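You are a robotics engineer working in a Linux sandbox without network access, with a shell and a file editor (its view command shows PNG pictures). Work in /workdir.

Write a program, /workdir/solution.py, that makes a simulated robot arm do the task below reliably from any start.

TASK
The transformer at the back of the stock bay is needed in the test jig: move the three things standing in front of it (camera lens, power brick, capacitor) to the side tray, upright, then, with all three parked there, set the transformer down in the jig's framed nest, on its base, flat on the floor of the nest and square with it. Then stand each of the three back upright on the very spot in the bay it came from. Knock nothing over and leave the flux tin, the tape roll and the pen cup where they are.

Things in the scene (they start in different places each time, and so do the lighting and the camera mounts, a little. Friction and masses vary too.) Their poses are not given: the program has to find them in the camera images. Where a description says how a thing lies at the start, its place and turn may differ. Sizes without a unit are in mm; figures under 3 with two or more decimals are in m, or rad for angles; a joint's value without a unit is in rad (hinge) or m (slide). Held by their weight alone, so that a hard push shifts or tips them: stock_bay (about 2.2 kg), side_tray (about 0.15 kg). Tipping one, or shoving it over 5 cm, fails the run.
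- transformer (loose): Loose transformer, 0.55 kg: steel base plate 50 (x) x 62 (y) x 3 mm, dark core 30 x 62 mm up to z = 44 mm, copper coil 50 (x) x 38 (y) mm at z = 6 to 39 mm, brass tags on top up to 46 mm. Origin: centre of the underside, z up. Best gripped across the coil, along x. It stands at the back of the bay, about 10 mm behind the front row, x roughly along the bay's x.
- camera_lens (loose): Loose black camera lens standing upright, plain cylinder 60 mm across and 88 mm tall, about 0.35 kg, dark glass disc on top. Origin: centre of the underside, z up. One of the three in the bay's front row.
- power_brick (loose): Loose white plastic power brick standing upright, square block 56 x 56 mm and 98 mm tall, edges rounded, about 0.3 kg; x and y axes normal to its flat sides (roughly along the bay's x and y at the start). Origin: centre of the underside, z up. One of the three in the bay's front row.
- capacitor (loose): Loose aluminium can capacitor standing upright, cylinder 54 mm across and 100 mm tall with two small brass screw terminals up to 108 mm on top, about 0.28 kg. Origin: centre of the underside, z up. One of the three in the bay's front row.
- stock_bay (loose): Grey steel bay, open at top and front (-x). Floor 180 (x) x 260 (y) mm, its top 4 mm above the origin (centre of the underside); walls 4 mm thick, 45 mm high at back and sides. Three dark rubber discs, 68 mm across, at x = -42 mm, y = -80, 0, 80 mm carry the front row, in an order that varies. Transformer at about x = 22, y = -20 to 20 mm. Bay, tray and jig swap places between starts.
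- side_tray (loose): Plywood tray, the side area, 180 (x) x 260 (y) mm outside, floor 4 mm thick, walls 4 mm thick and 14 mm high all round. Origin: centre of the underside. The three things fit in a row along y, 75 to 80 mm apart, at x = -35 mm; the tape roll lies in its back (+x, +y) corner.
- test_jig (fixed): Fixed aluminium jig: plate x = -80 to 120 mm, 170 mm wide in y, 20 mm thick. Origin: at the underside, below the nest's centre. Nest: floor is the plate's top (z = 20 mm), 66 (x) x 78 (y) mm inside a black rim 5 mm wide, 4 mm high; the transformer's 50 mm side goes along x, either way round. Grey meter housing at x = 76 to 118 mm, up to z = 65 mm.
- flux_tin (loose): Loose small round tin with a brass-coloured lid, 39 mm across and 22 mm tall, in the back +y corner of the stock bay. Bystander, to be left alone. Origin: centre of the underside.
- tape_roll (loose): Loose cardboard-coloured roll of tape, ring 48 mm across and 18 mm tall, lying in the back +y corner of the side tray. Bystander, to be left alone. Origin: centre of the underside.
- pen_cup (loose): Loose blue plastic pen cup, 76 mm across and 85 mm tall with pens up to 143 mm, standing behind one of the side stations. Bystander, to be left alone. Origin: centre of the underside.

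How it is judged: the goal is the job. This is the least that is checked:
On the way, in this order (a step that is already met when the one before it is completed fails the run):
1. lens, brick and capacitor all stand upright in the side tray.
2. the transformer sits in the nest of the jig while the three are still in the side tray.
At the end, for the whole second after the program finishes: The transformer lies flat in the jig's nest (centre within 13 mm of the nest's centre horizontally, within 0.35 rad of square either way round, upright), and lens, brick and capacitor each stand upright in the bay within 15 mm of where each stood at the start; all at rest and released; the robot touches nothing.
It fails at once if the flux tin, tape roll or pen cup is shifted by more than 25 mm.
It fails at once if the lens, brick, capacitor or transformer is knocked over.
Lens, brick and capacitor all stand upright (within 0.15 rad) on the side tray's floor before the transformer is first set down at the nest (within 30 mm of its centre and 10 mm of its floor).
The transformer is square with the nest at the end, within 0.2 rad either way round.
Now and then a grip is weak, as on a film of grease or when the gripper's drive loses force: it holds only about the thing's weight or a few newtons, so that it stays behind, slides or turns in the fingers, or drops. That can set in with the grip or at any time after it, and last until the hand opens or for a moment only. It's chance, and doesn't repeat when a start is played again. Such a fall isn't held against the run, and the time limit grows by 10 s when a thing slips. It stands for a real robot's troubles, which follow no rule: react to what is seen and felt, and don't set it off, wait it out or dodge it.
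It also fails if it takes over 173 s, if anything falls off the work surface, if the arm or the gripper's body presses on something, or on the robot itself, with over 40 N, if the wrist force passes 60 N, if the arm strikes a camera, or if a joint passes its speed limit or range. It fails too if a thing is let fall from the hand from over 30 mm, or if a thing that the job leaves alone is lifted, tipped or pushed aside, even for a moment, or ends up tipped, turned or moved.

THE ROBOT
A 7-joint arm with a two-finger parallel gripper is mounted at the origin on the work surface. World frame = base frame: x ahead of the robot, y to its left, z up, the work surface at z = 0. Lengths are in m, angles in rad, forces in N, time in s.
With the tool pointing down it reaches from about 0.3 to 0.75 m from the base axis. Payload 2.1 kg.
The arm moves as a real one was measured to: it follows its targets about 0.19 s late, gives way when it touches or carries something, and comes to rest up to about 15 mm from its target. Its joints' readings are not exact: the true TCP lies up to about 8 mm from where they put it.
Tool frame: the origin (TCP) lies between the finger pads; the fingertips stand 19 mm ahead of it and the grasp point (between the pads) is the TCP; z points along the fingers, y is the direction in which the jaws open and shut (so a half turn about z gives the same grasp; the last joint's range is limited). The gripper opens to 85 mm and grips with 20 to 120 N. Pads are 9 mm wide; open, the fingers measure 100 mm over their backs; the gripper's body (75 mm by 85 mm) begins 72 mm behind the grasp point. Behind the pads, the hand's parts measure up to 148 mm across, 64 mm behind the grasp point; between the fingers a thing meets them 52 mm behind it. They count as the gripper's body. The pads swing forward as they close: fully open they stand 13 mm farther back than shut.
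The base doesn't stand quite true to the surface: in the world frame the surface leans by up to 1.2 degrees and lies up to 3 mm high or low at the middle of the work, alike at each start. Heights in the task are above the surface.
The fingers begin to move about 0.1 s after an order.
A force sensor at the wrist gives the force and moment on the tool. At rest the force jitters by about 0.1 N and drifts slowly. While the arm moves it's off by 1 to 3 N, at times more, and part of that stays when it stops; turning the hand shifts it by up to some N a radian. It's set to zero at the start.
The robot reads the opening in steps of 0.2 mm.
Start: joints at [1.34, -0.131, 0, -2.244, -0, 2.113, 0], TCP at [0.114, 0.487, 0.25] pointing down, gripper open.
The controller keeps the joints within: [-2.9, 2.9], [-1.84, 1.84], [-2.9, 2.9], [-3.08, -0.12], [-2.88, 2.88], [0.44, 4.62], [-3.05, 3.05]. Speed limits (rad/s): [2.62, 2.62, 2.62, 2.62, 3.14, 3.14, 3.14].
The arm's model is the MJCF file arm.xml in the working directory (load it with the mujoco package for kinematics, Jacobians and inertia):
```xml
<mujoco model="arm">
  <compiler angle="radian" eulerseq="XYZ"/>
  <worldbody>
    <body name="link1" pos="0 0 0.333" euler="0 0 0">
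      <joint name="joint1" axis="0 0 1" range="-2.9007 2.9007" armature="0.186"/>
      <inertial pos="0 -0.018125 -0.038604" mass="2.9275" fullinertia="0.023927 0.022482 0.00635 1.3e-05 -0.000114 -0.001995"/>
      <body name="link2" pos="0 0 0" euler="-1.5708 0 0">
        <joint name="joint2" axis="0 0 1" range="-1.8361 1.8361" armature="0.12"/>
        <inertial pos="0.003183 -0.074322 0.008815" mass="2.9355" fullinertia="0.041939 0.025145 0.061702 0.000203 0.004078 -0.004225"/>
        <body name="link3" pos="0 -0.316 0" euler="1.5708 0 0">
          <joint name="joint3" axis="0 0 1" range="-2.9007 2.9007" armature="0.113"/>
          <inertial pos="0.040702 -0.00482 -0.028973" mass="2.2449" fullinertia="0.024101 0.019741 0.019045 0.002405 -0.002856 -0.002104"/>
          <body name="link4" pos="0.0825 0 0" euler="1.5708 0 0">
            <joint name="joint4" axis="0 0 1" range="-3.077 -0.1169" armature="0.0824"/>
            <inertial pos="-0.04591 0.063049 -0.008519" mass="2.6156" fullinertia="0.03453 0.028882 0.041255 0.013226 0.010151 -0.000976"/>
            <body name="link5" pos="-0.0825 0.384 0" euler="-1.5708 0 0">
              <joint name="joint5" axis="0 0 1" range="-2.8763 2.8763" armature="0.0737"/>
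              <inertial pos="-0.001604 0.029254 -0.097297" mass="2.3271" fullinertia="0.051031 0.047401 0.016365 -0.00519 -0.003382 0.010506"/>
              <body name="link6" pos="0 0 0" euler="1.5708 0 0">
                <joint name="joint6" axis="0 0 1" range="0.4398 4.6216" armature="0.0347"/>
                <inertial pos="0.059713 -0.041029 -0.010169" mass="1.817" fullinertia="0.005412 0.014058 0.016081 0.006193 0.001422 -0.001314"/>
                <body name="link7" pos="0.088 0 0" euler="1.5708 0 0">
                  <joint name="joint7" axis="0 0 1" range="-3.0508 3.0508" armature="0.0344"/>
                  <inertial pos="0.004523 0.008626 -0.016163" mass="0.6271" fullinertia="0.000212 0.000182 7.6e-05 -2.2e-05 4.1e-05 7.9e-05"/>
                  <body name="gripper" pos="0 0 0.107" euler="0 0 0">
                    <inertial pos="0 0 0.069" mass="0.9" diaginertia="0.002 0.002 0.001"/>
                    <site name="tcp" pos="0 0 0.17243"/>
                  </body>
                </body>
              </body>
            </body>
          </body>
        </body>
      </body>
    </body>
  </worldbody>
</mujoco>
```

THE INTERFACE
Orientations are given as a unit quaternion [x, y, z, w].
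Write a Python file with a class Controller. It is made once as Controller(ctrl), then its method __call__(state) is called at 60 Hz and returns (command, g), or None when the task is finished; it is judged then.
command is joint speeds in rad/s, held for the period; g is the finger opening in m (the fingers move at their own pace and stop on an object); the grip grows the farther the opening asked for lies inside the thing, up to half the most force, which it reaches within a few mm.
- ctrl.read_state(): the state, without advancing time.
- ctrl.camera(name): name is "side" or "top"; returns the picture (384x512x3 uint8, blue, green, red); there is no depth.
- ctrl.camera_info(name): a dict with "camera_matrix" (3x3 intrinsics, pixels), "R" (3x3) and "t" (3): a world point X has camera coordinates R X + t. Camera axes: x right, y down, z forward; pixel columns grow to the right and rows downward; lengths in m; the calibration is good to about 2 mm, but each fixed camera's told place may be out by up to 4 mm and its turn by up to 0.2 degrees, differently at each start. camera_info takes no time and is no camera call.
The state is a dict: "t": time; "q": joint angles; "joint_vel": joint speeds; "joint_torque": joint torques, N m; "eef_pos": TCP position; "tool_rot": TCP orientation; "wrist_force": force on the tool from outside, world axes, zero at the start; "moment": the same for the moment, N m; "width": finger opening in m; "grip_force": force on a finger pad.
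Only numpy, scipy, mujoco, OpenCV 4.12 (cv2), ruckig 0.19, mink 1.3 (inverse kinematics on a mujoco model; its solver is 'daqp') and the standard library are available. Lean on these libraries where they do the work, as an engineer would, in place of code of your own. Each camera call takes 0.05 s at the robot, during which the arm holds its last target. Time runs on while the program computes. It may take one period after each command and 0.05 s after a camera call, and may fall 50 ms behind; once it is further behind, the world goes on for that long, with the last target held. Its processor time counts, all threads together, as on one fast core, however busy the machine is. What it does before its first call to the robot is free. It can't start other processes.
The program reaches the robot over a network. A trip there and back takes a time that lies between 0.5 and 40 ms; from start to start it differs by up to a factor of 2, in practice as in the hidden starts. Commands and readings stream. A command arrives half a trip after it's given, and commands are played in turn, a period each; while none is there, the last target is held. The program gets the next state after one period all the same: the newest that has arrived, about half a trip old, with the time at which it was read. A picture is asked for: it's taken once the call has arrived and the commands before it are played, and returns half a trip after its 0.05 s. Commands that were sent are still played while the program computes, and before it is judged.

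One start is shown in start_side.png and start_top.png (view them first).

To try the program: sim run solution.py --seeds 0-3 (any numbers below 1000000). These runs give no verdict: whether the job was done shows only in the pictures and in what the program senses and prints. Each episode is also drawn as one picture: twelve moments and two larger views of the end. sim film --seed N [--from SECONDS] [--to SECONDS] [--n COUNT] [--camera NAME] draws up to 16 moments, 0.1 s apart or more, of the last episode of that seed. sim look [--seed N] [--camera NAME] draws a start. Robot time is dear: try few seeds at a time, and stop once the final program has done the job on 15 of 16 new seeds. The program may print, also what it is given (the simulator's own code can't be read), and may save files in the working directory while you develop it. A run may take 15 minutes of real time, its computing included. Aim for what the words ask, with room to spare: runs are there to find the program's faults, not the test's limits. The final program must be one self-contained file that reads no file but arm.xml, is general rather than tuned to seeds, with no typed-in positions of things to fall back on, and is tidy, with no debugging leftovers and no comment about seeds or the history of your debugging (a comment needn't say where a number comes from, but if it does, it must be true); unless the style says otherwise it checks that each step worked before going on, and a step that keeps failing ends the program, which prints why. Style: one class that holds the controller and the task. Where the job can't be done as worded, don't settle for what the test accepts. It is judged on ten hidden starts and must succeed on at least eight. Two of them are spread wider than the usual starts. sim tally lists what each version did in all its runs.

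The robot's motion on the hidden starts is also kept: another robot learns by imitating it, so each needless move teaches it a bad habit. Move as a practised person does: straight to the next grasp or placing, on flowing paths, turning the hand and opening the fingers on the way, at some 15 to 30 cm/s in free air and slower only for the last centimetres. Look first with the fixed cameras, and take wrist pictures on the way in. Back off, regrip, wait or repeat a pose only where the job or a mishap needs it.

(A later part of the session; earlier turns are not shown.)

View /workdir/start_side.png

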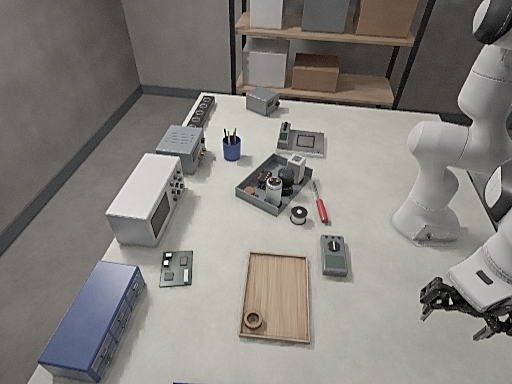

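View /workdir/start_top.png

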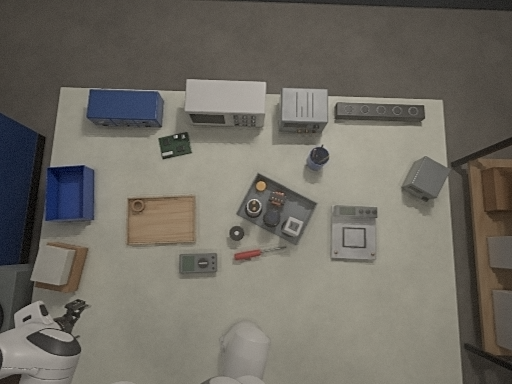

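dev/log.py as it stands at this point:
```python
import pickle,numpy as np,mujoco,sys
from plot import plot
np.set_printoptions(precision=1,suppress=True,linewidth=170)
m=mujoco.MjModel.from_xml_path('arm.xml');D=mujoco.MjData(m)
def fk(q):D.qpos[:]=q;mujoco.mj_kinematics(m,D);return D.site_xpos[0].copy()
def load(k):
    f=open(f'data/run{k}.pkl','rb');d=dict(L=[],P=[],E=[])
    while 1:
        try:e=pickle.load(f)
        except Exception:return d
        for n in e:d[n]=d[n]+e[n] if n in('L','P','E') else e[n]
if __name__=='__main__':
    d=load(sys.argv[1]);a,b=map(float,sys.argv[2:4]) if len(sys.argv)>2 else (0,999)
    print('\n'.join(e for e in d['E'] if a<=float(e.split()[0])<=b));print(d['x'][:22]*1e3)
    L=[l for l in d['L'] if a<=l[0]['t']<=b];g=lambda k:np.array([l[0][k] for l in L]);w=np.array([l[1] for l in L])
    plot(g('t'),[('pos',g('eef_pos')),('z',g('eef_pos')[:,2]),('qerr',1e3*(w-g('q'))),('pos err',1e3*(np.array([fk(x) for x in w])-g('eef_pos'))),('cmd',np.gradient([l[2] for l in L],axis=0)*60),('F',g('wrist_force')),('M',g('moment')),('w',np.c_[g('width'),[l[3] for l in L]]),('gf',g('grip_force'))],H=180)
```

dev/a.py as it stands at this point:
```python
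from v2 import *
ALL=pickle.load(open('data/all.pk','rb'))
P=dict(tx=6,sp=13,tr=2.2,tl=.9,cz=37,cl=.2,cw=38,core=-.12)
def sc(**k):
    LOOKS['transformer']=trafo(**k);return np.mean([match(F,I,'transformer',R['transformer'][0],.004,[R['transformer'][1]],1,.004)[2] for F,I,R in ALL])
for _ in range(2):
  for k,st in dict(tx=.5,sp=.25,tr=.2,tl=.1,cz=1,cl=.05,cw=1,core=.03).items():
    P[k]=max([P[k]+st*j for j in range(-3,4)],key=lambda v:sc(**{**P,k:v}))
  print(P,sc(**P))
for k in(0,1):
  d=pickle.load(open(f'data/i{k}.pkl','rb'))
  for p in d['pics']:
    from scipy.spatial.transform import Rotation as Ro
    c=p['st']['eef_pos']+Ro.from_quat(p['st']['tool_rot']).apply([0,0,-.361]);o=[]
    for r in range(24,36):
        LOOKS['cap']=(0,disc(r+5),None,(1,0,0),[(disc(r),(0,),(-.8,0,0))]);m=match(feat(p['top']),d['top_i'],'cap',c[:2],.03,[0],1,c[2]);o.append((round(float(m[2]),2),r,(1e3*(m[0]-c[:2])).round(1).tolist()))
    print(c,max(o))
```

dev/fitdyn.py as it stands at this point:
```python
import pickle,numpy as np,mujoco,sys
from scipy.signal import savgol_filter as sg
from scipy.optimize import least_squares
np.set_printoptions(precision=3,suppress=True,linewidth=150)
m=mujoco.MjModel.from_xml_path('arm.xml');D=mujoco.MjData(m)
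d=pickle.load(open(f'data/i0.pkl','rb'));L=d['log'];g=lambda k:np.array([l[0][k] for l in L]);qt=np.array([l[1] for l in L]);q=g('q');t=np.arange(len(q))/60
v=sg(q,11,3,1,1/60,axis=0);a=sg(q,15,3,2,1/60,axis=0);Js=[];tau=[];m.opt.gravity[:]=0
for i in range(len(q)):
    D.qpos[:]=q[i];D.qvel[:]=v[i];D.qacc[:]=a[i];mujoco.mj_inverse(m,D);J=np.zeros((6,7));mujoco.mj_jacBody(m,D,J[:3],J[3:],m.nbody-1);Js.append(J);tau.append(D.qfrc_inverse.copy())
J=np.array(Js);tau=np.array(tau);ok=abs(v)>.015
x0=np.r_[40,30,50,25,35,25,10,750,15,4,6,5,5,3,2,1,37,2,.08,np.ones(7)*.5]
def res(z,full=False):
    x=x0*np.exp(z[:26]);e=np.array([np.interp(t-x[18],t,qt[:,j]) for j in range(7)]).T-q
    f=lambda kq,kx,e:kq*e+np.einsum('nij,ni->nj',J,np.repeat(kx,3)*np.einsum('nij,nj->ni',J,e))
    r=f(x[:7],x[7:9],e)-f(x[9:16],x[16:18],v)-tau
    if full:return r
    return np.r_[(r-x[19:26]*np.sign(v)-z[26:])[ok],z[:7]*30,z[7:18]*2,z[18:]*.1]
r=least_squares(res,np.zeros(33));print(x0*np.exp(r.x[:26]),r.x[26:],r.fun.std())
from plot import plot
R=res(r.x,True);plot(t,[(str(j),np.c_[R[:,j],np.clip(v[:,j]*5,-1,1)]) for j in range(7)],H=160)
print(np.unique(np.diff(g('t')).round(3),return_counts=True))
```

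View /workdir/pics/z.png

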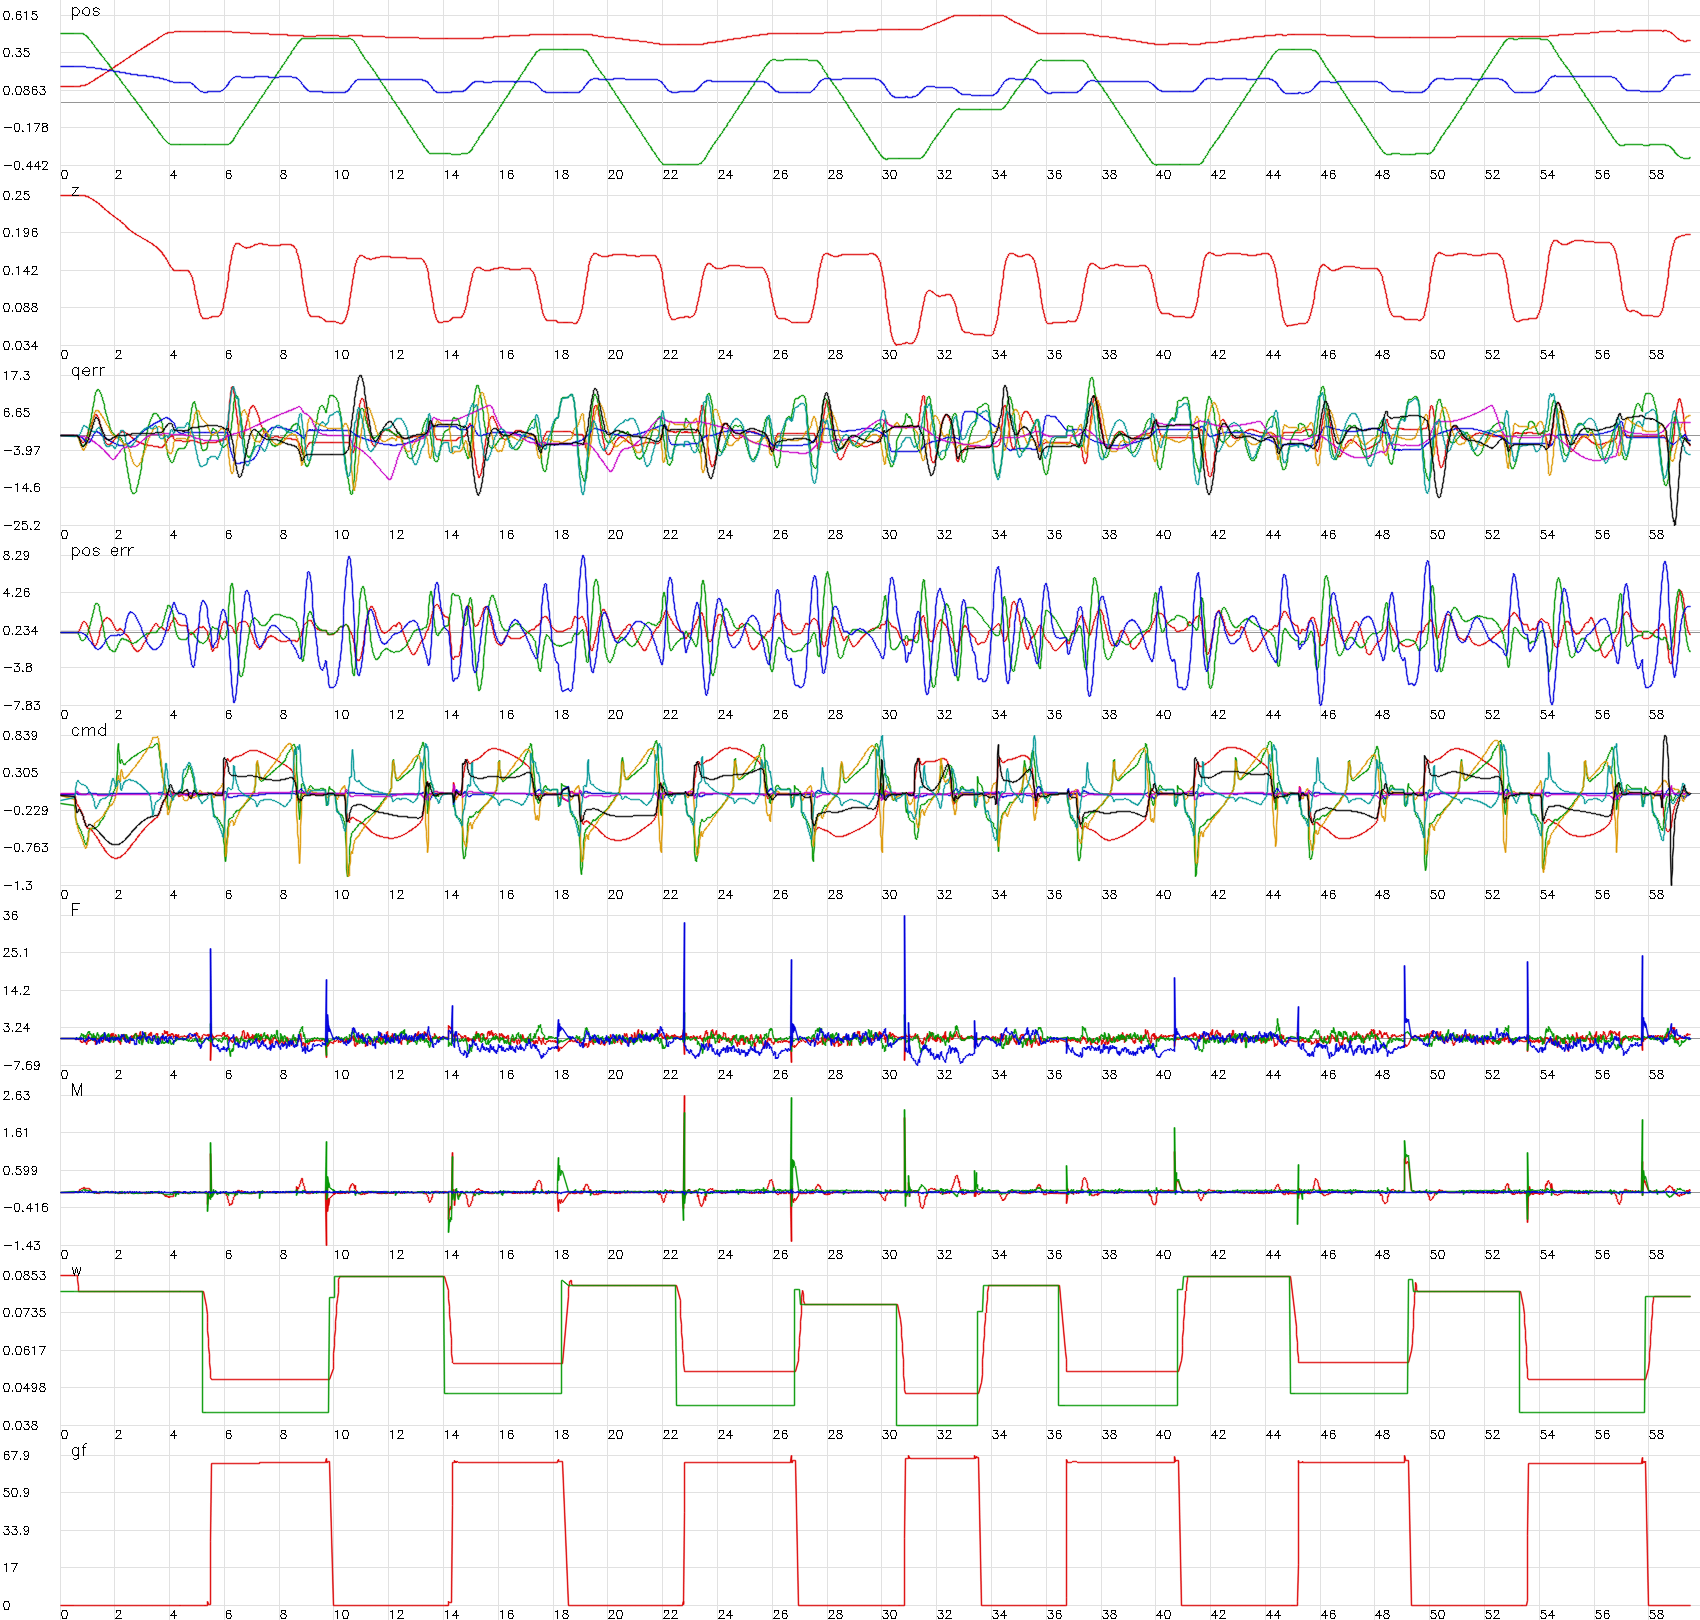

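```bash
cd /workdir; python dev/log.py 0 12.5 20 >/dev/null; cp pics/z.png pics/z2.png; ls pics; sed -i "s/^d=pickle.load(open(f'data\/i0.pkl','rb'));/from log import load\nd=load(sys.argv[1]);np.set_printoptions(precision=3);/; s/ok=abs(v)>.015/ok=(abs(v)>.015)\&(np.convolve(g('width')<.07,np.ones(30),'same')==0)[:,None]/" dev/fitdyn.py; python dev/fitdyn.py 0; cp pics/film_*7_0.png pics/f.png
```

View /workdir/pics/z2.png

View /workdir/pics/f.png

```text
film_26_0.png
film_26_1.png
film_27_0.png
look_1.png
m_side0.png
m_side1.png
m_top0.png
m_top1.png
z.png
z2.png
Traceback (most recent call last):
  File "/workdir/dev/fitdyn.py", line 7, in <module>
    d=load(sys.argv[1]);np.set_printoptions(precision=3);L=d['log'];g=lambda k:np.array([l[0][k] for l in L]);qt=np.array([l[1] for l in L]);q=g('q');t=np.arange(len(q))/60
                                                           ~^^^^^^^
KeyError: 'log'
```

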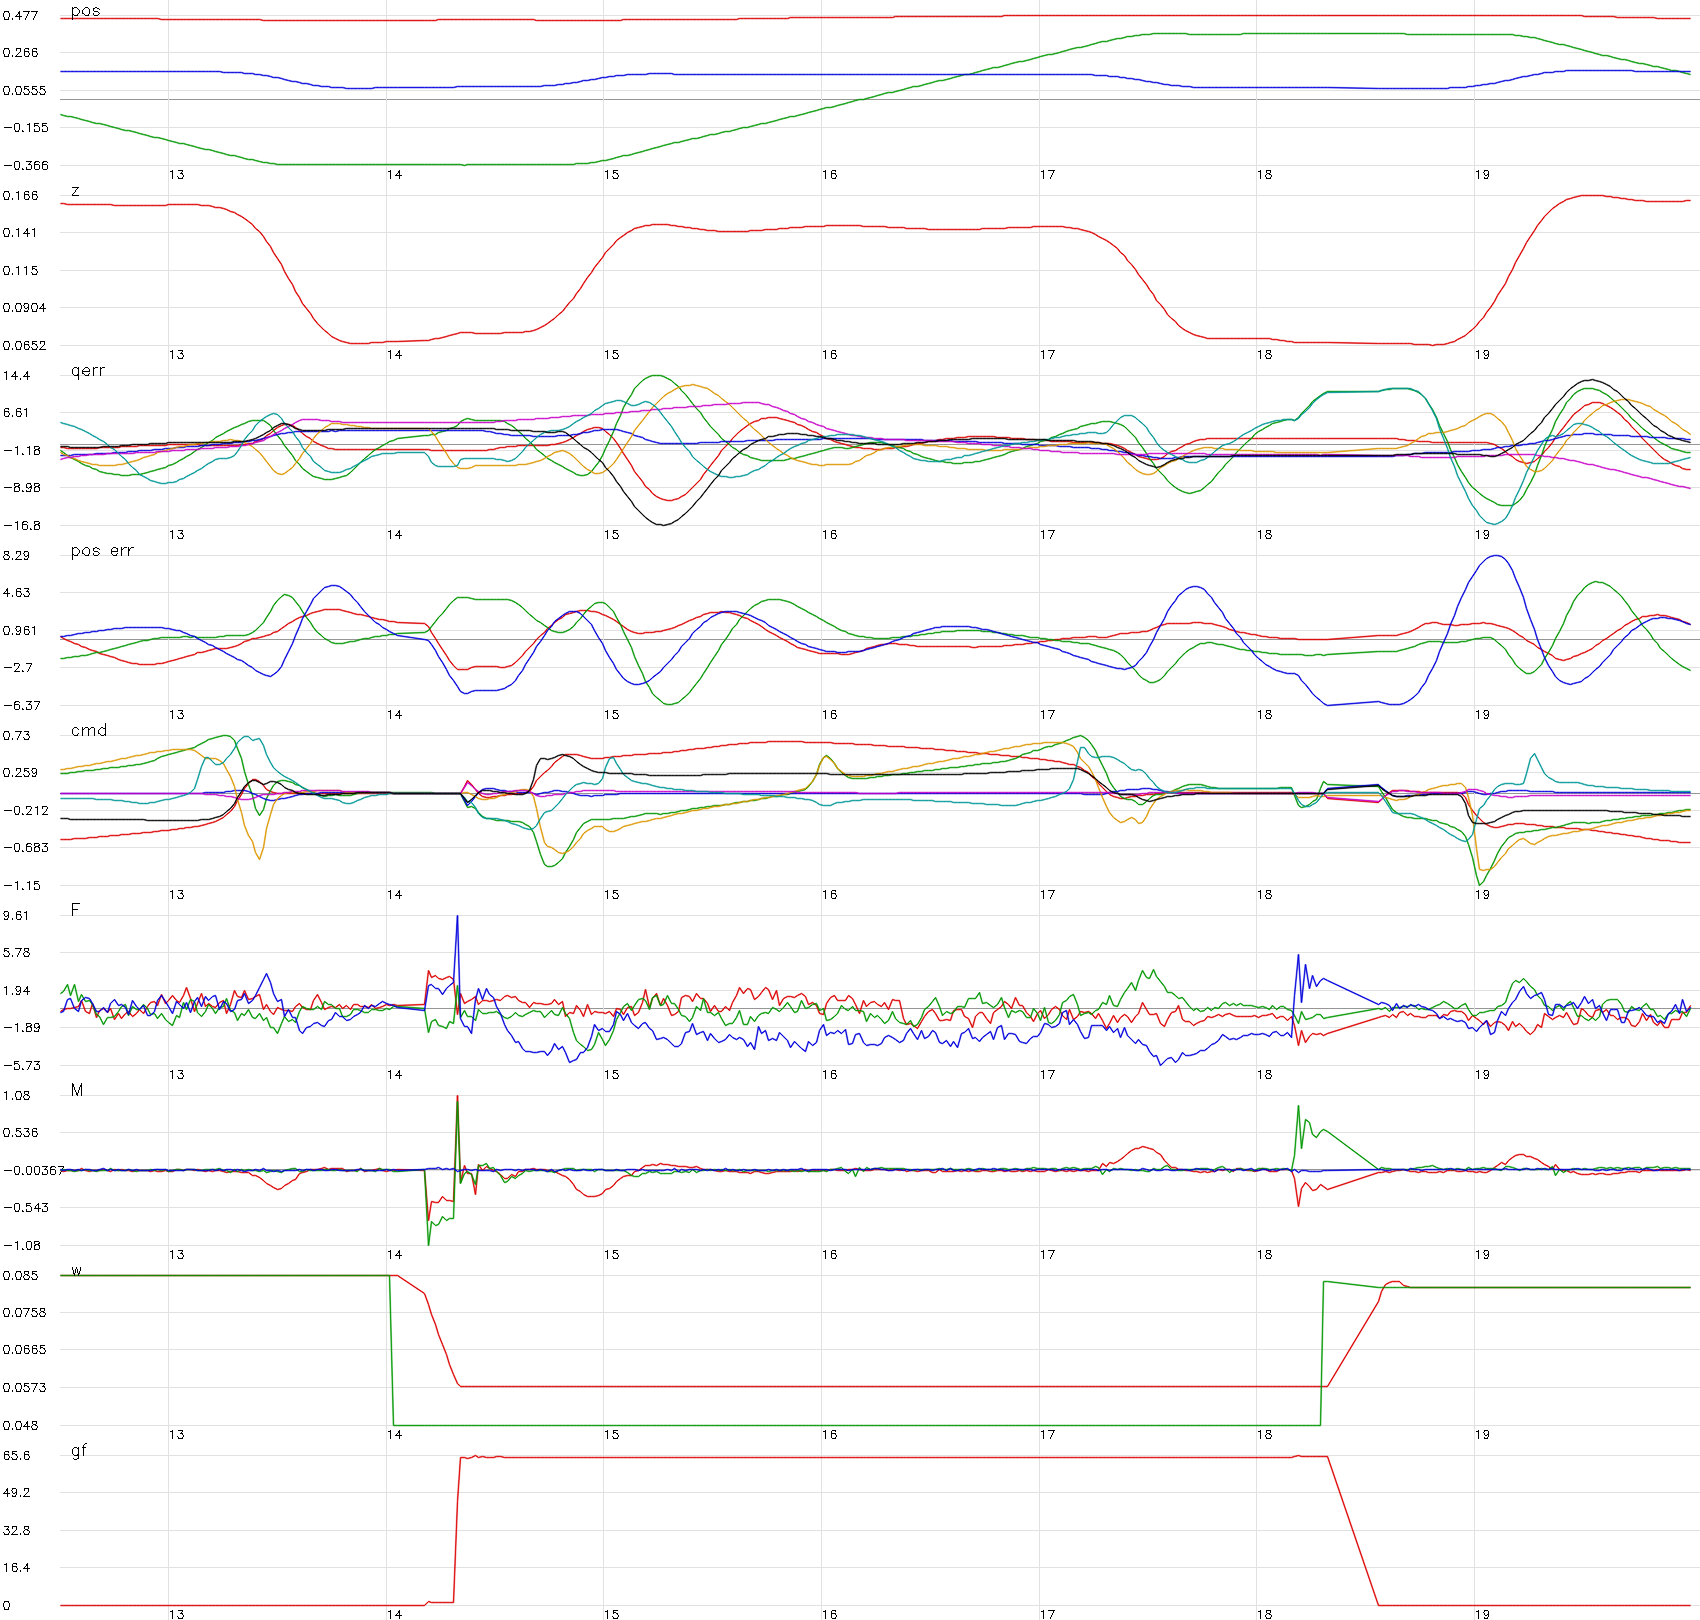

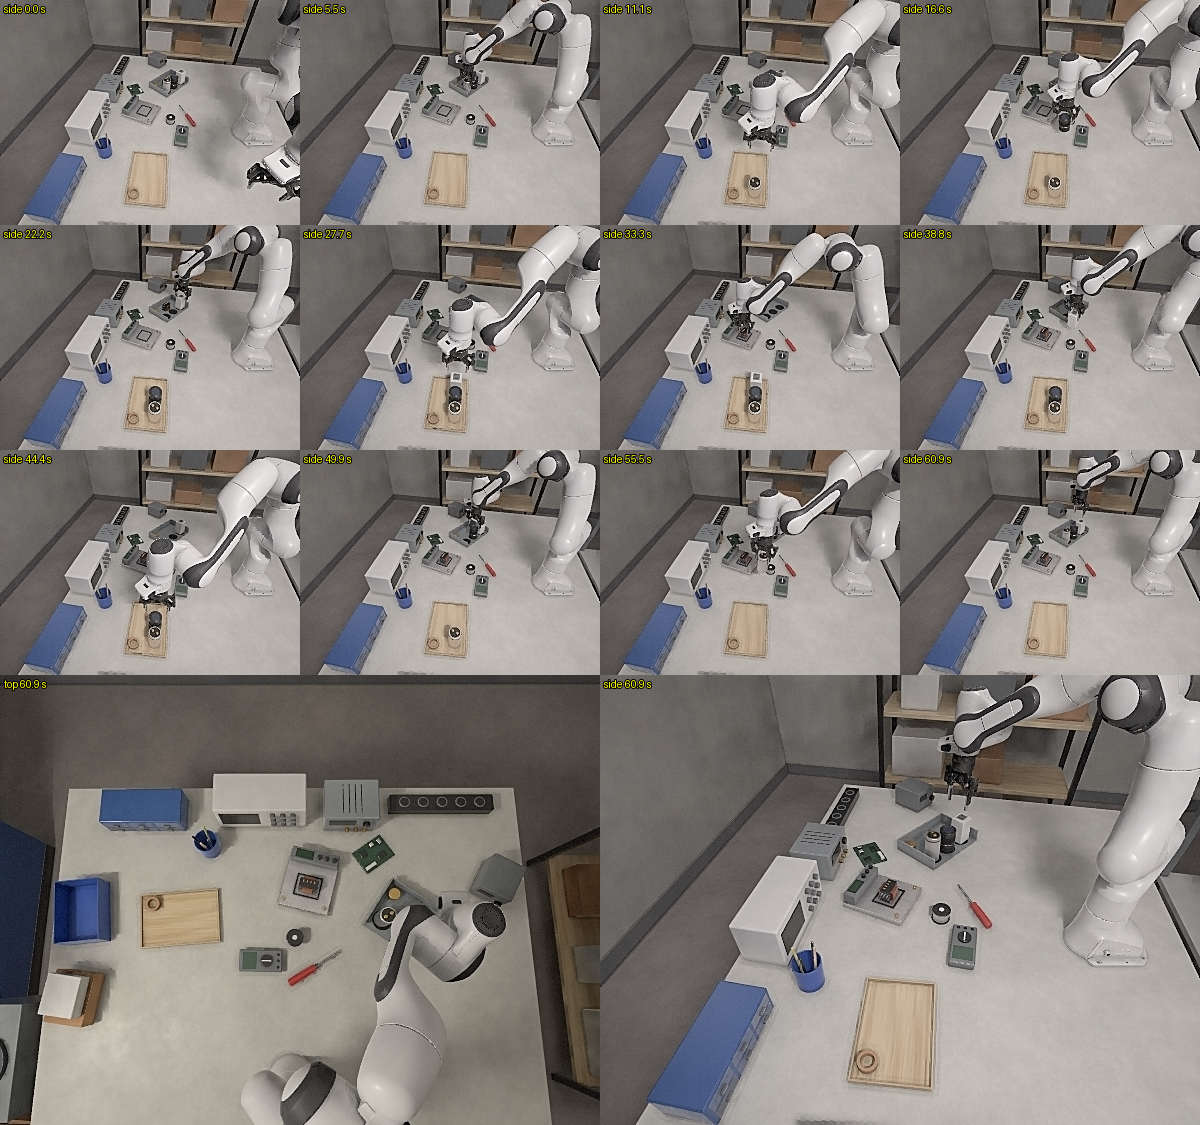

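```bash
cd /workdir; sed -i "s/L=d\['log'\]/L=d['L']/; s/qt=np.array(\[l\[1\]/qt=np.array([l[2]/" dev/fitdyn.py; python dev/fitdyn.py 0;  sed "s/-tau$/-tau*(1+z[33])-a*z[34:41]/; s/z\[26:\])\[ok/z[26:33])[ok/; s/zeros(33)/zeros(41)/" dev/fitdyn.py > dev/fit2.py; python dev/fit2.py 0
cat > dev/a.py <<'E'
from log import *
import cv2
d=load(0);T=[];i=d['cams']['side'];Pm=i['camera_matrix']@np.c_[i['R'],i['t']]
for t,n,im,q in d['P']:
    if n!='side':continue
    p=fk(q);R=D.site_xmat[0].reshape(3,3);s=.0007
    A=np.r_[np.c_[R[:,1]*s,R[:,2]*s,p-R[:,1]*s*140-R[:,2]*s*210],[[0,0,1]]]
    w=cv2.warpPerspective(im,Pm@A,(281,330),flags=cv2.INTER_CUBIC|16);cv2.drawMarker(w,(140,210),(0,0,255));T.append(w)
T+=[T[0]*0]*18
cv2.imwrite('pics/z.png',np.vstack([np.hstack(T[j:j+6]) for j in range(0,18,6)]))
E
python dev/a.py
```

View /workdir/pics/z.png

```text
[ 39.596  29.812  49.738  24.232  34.978  24.349   9.981 356.904  15.492   5.515   7.255   5.07    5.681   3.025   2.417   1.276  32.831   1.987   0.083   0.587   0.933
   0.342   0.713   0.899   0.632   0.399] [ 0.134 -0.862 -0.061  0.541 -0.05  -0.112 -0.011] 0.1509310996398915
(array([0.017, 0.117, 0.125, 0.183, 0.233, 0.542]), array([3412,    7,    5,    1,    2,    1]))
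[ 38.874  29.669  49.773  24.318  34.955  24.165   9.975 242.963   9.848   5.336   6.751   4.983   5.495   3.025   2.34    1.252  20.681   1.393   0.083   0.582   0.764
   0.355   0.6     0.797   0.599   0.322] [ 0.113 -0.663 -0.071  0.361 -0.044 -0.142  0.002 -0.322  0.015  0.163  0.317  0.095  0.073  0.082  0.037] 0.1333542600681983
(array([0.017, 0.117, 0.125, 0.183, 0.233, 0.542]), array([3412,    7,    5,    1,    2,    1]))
```

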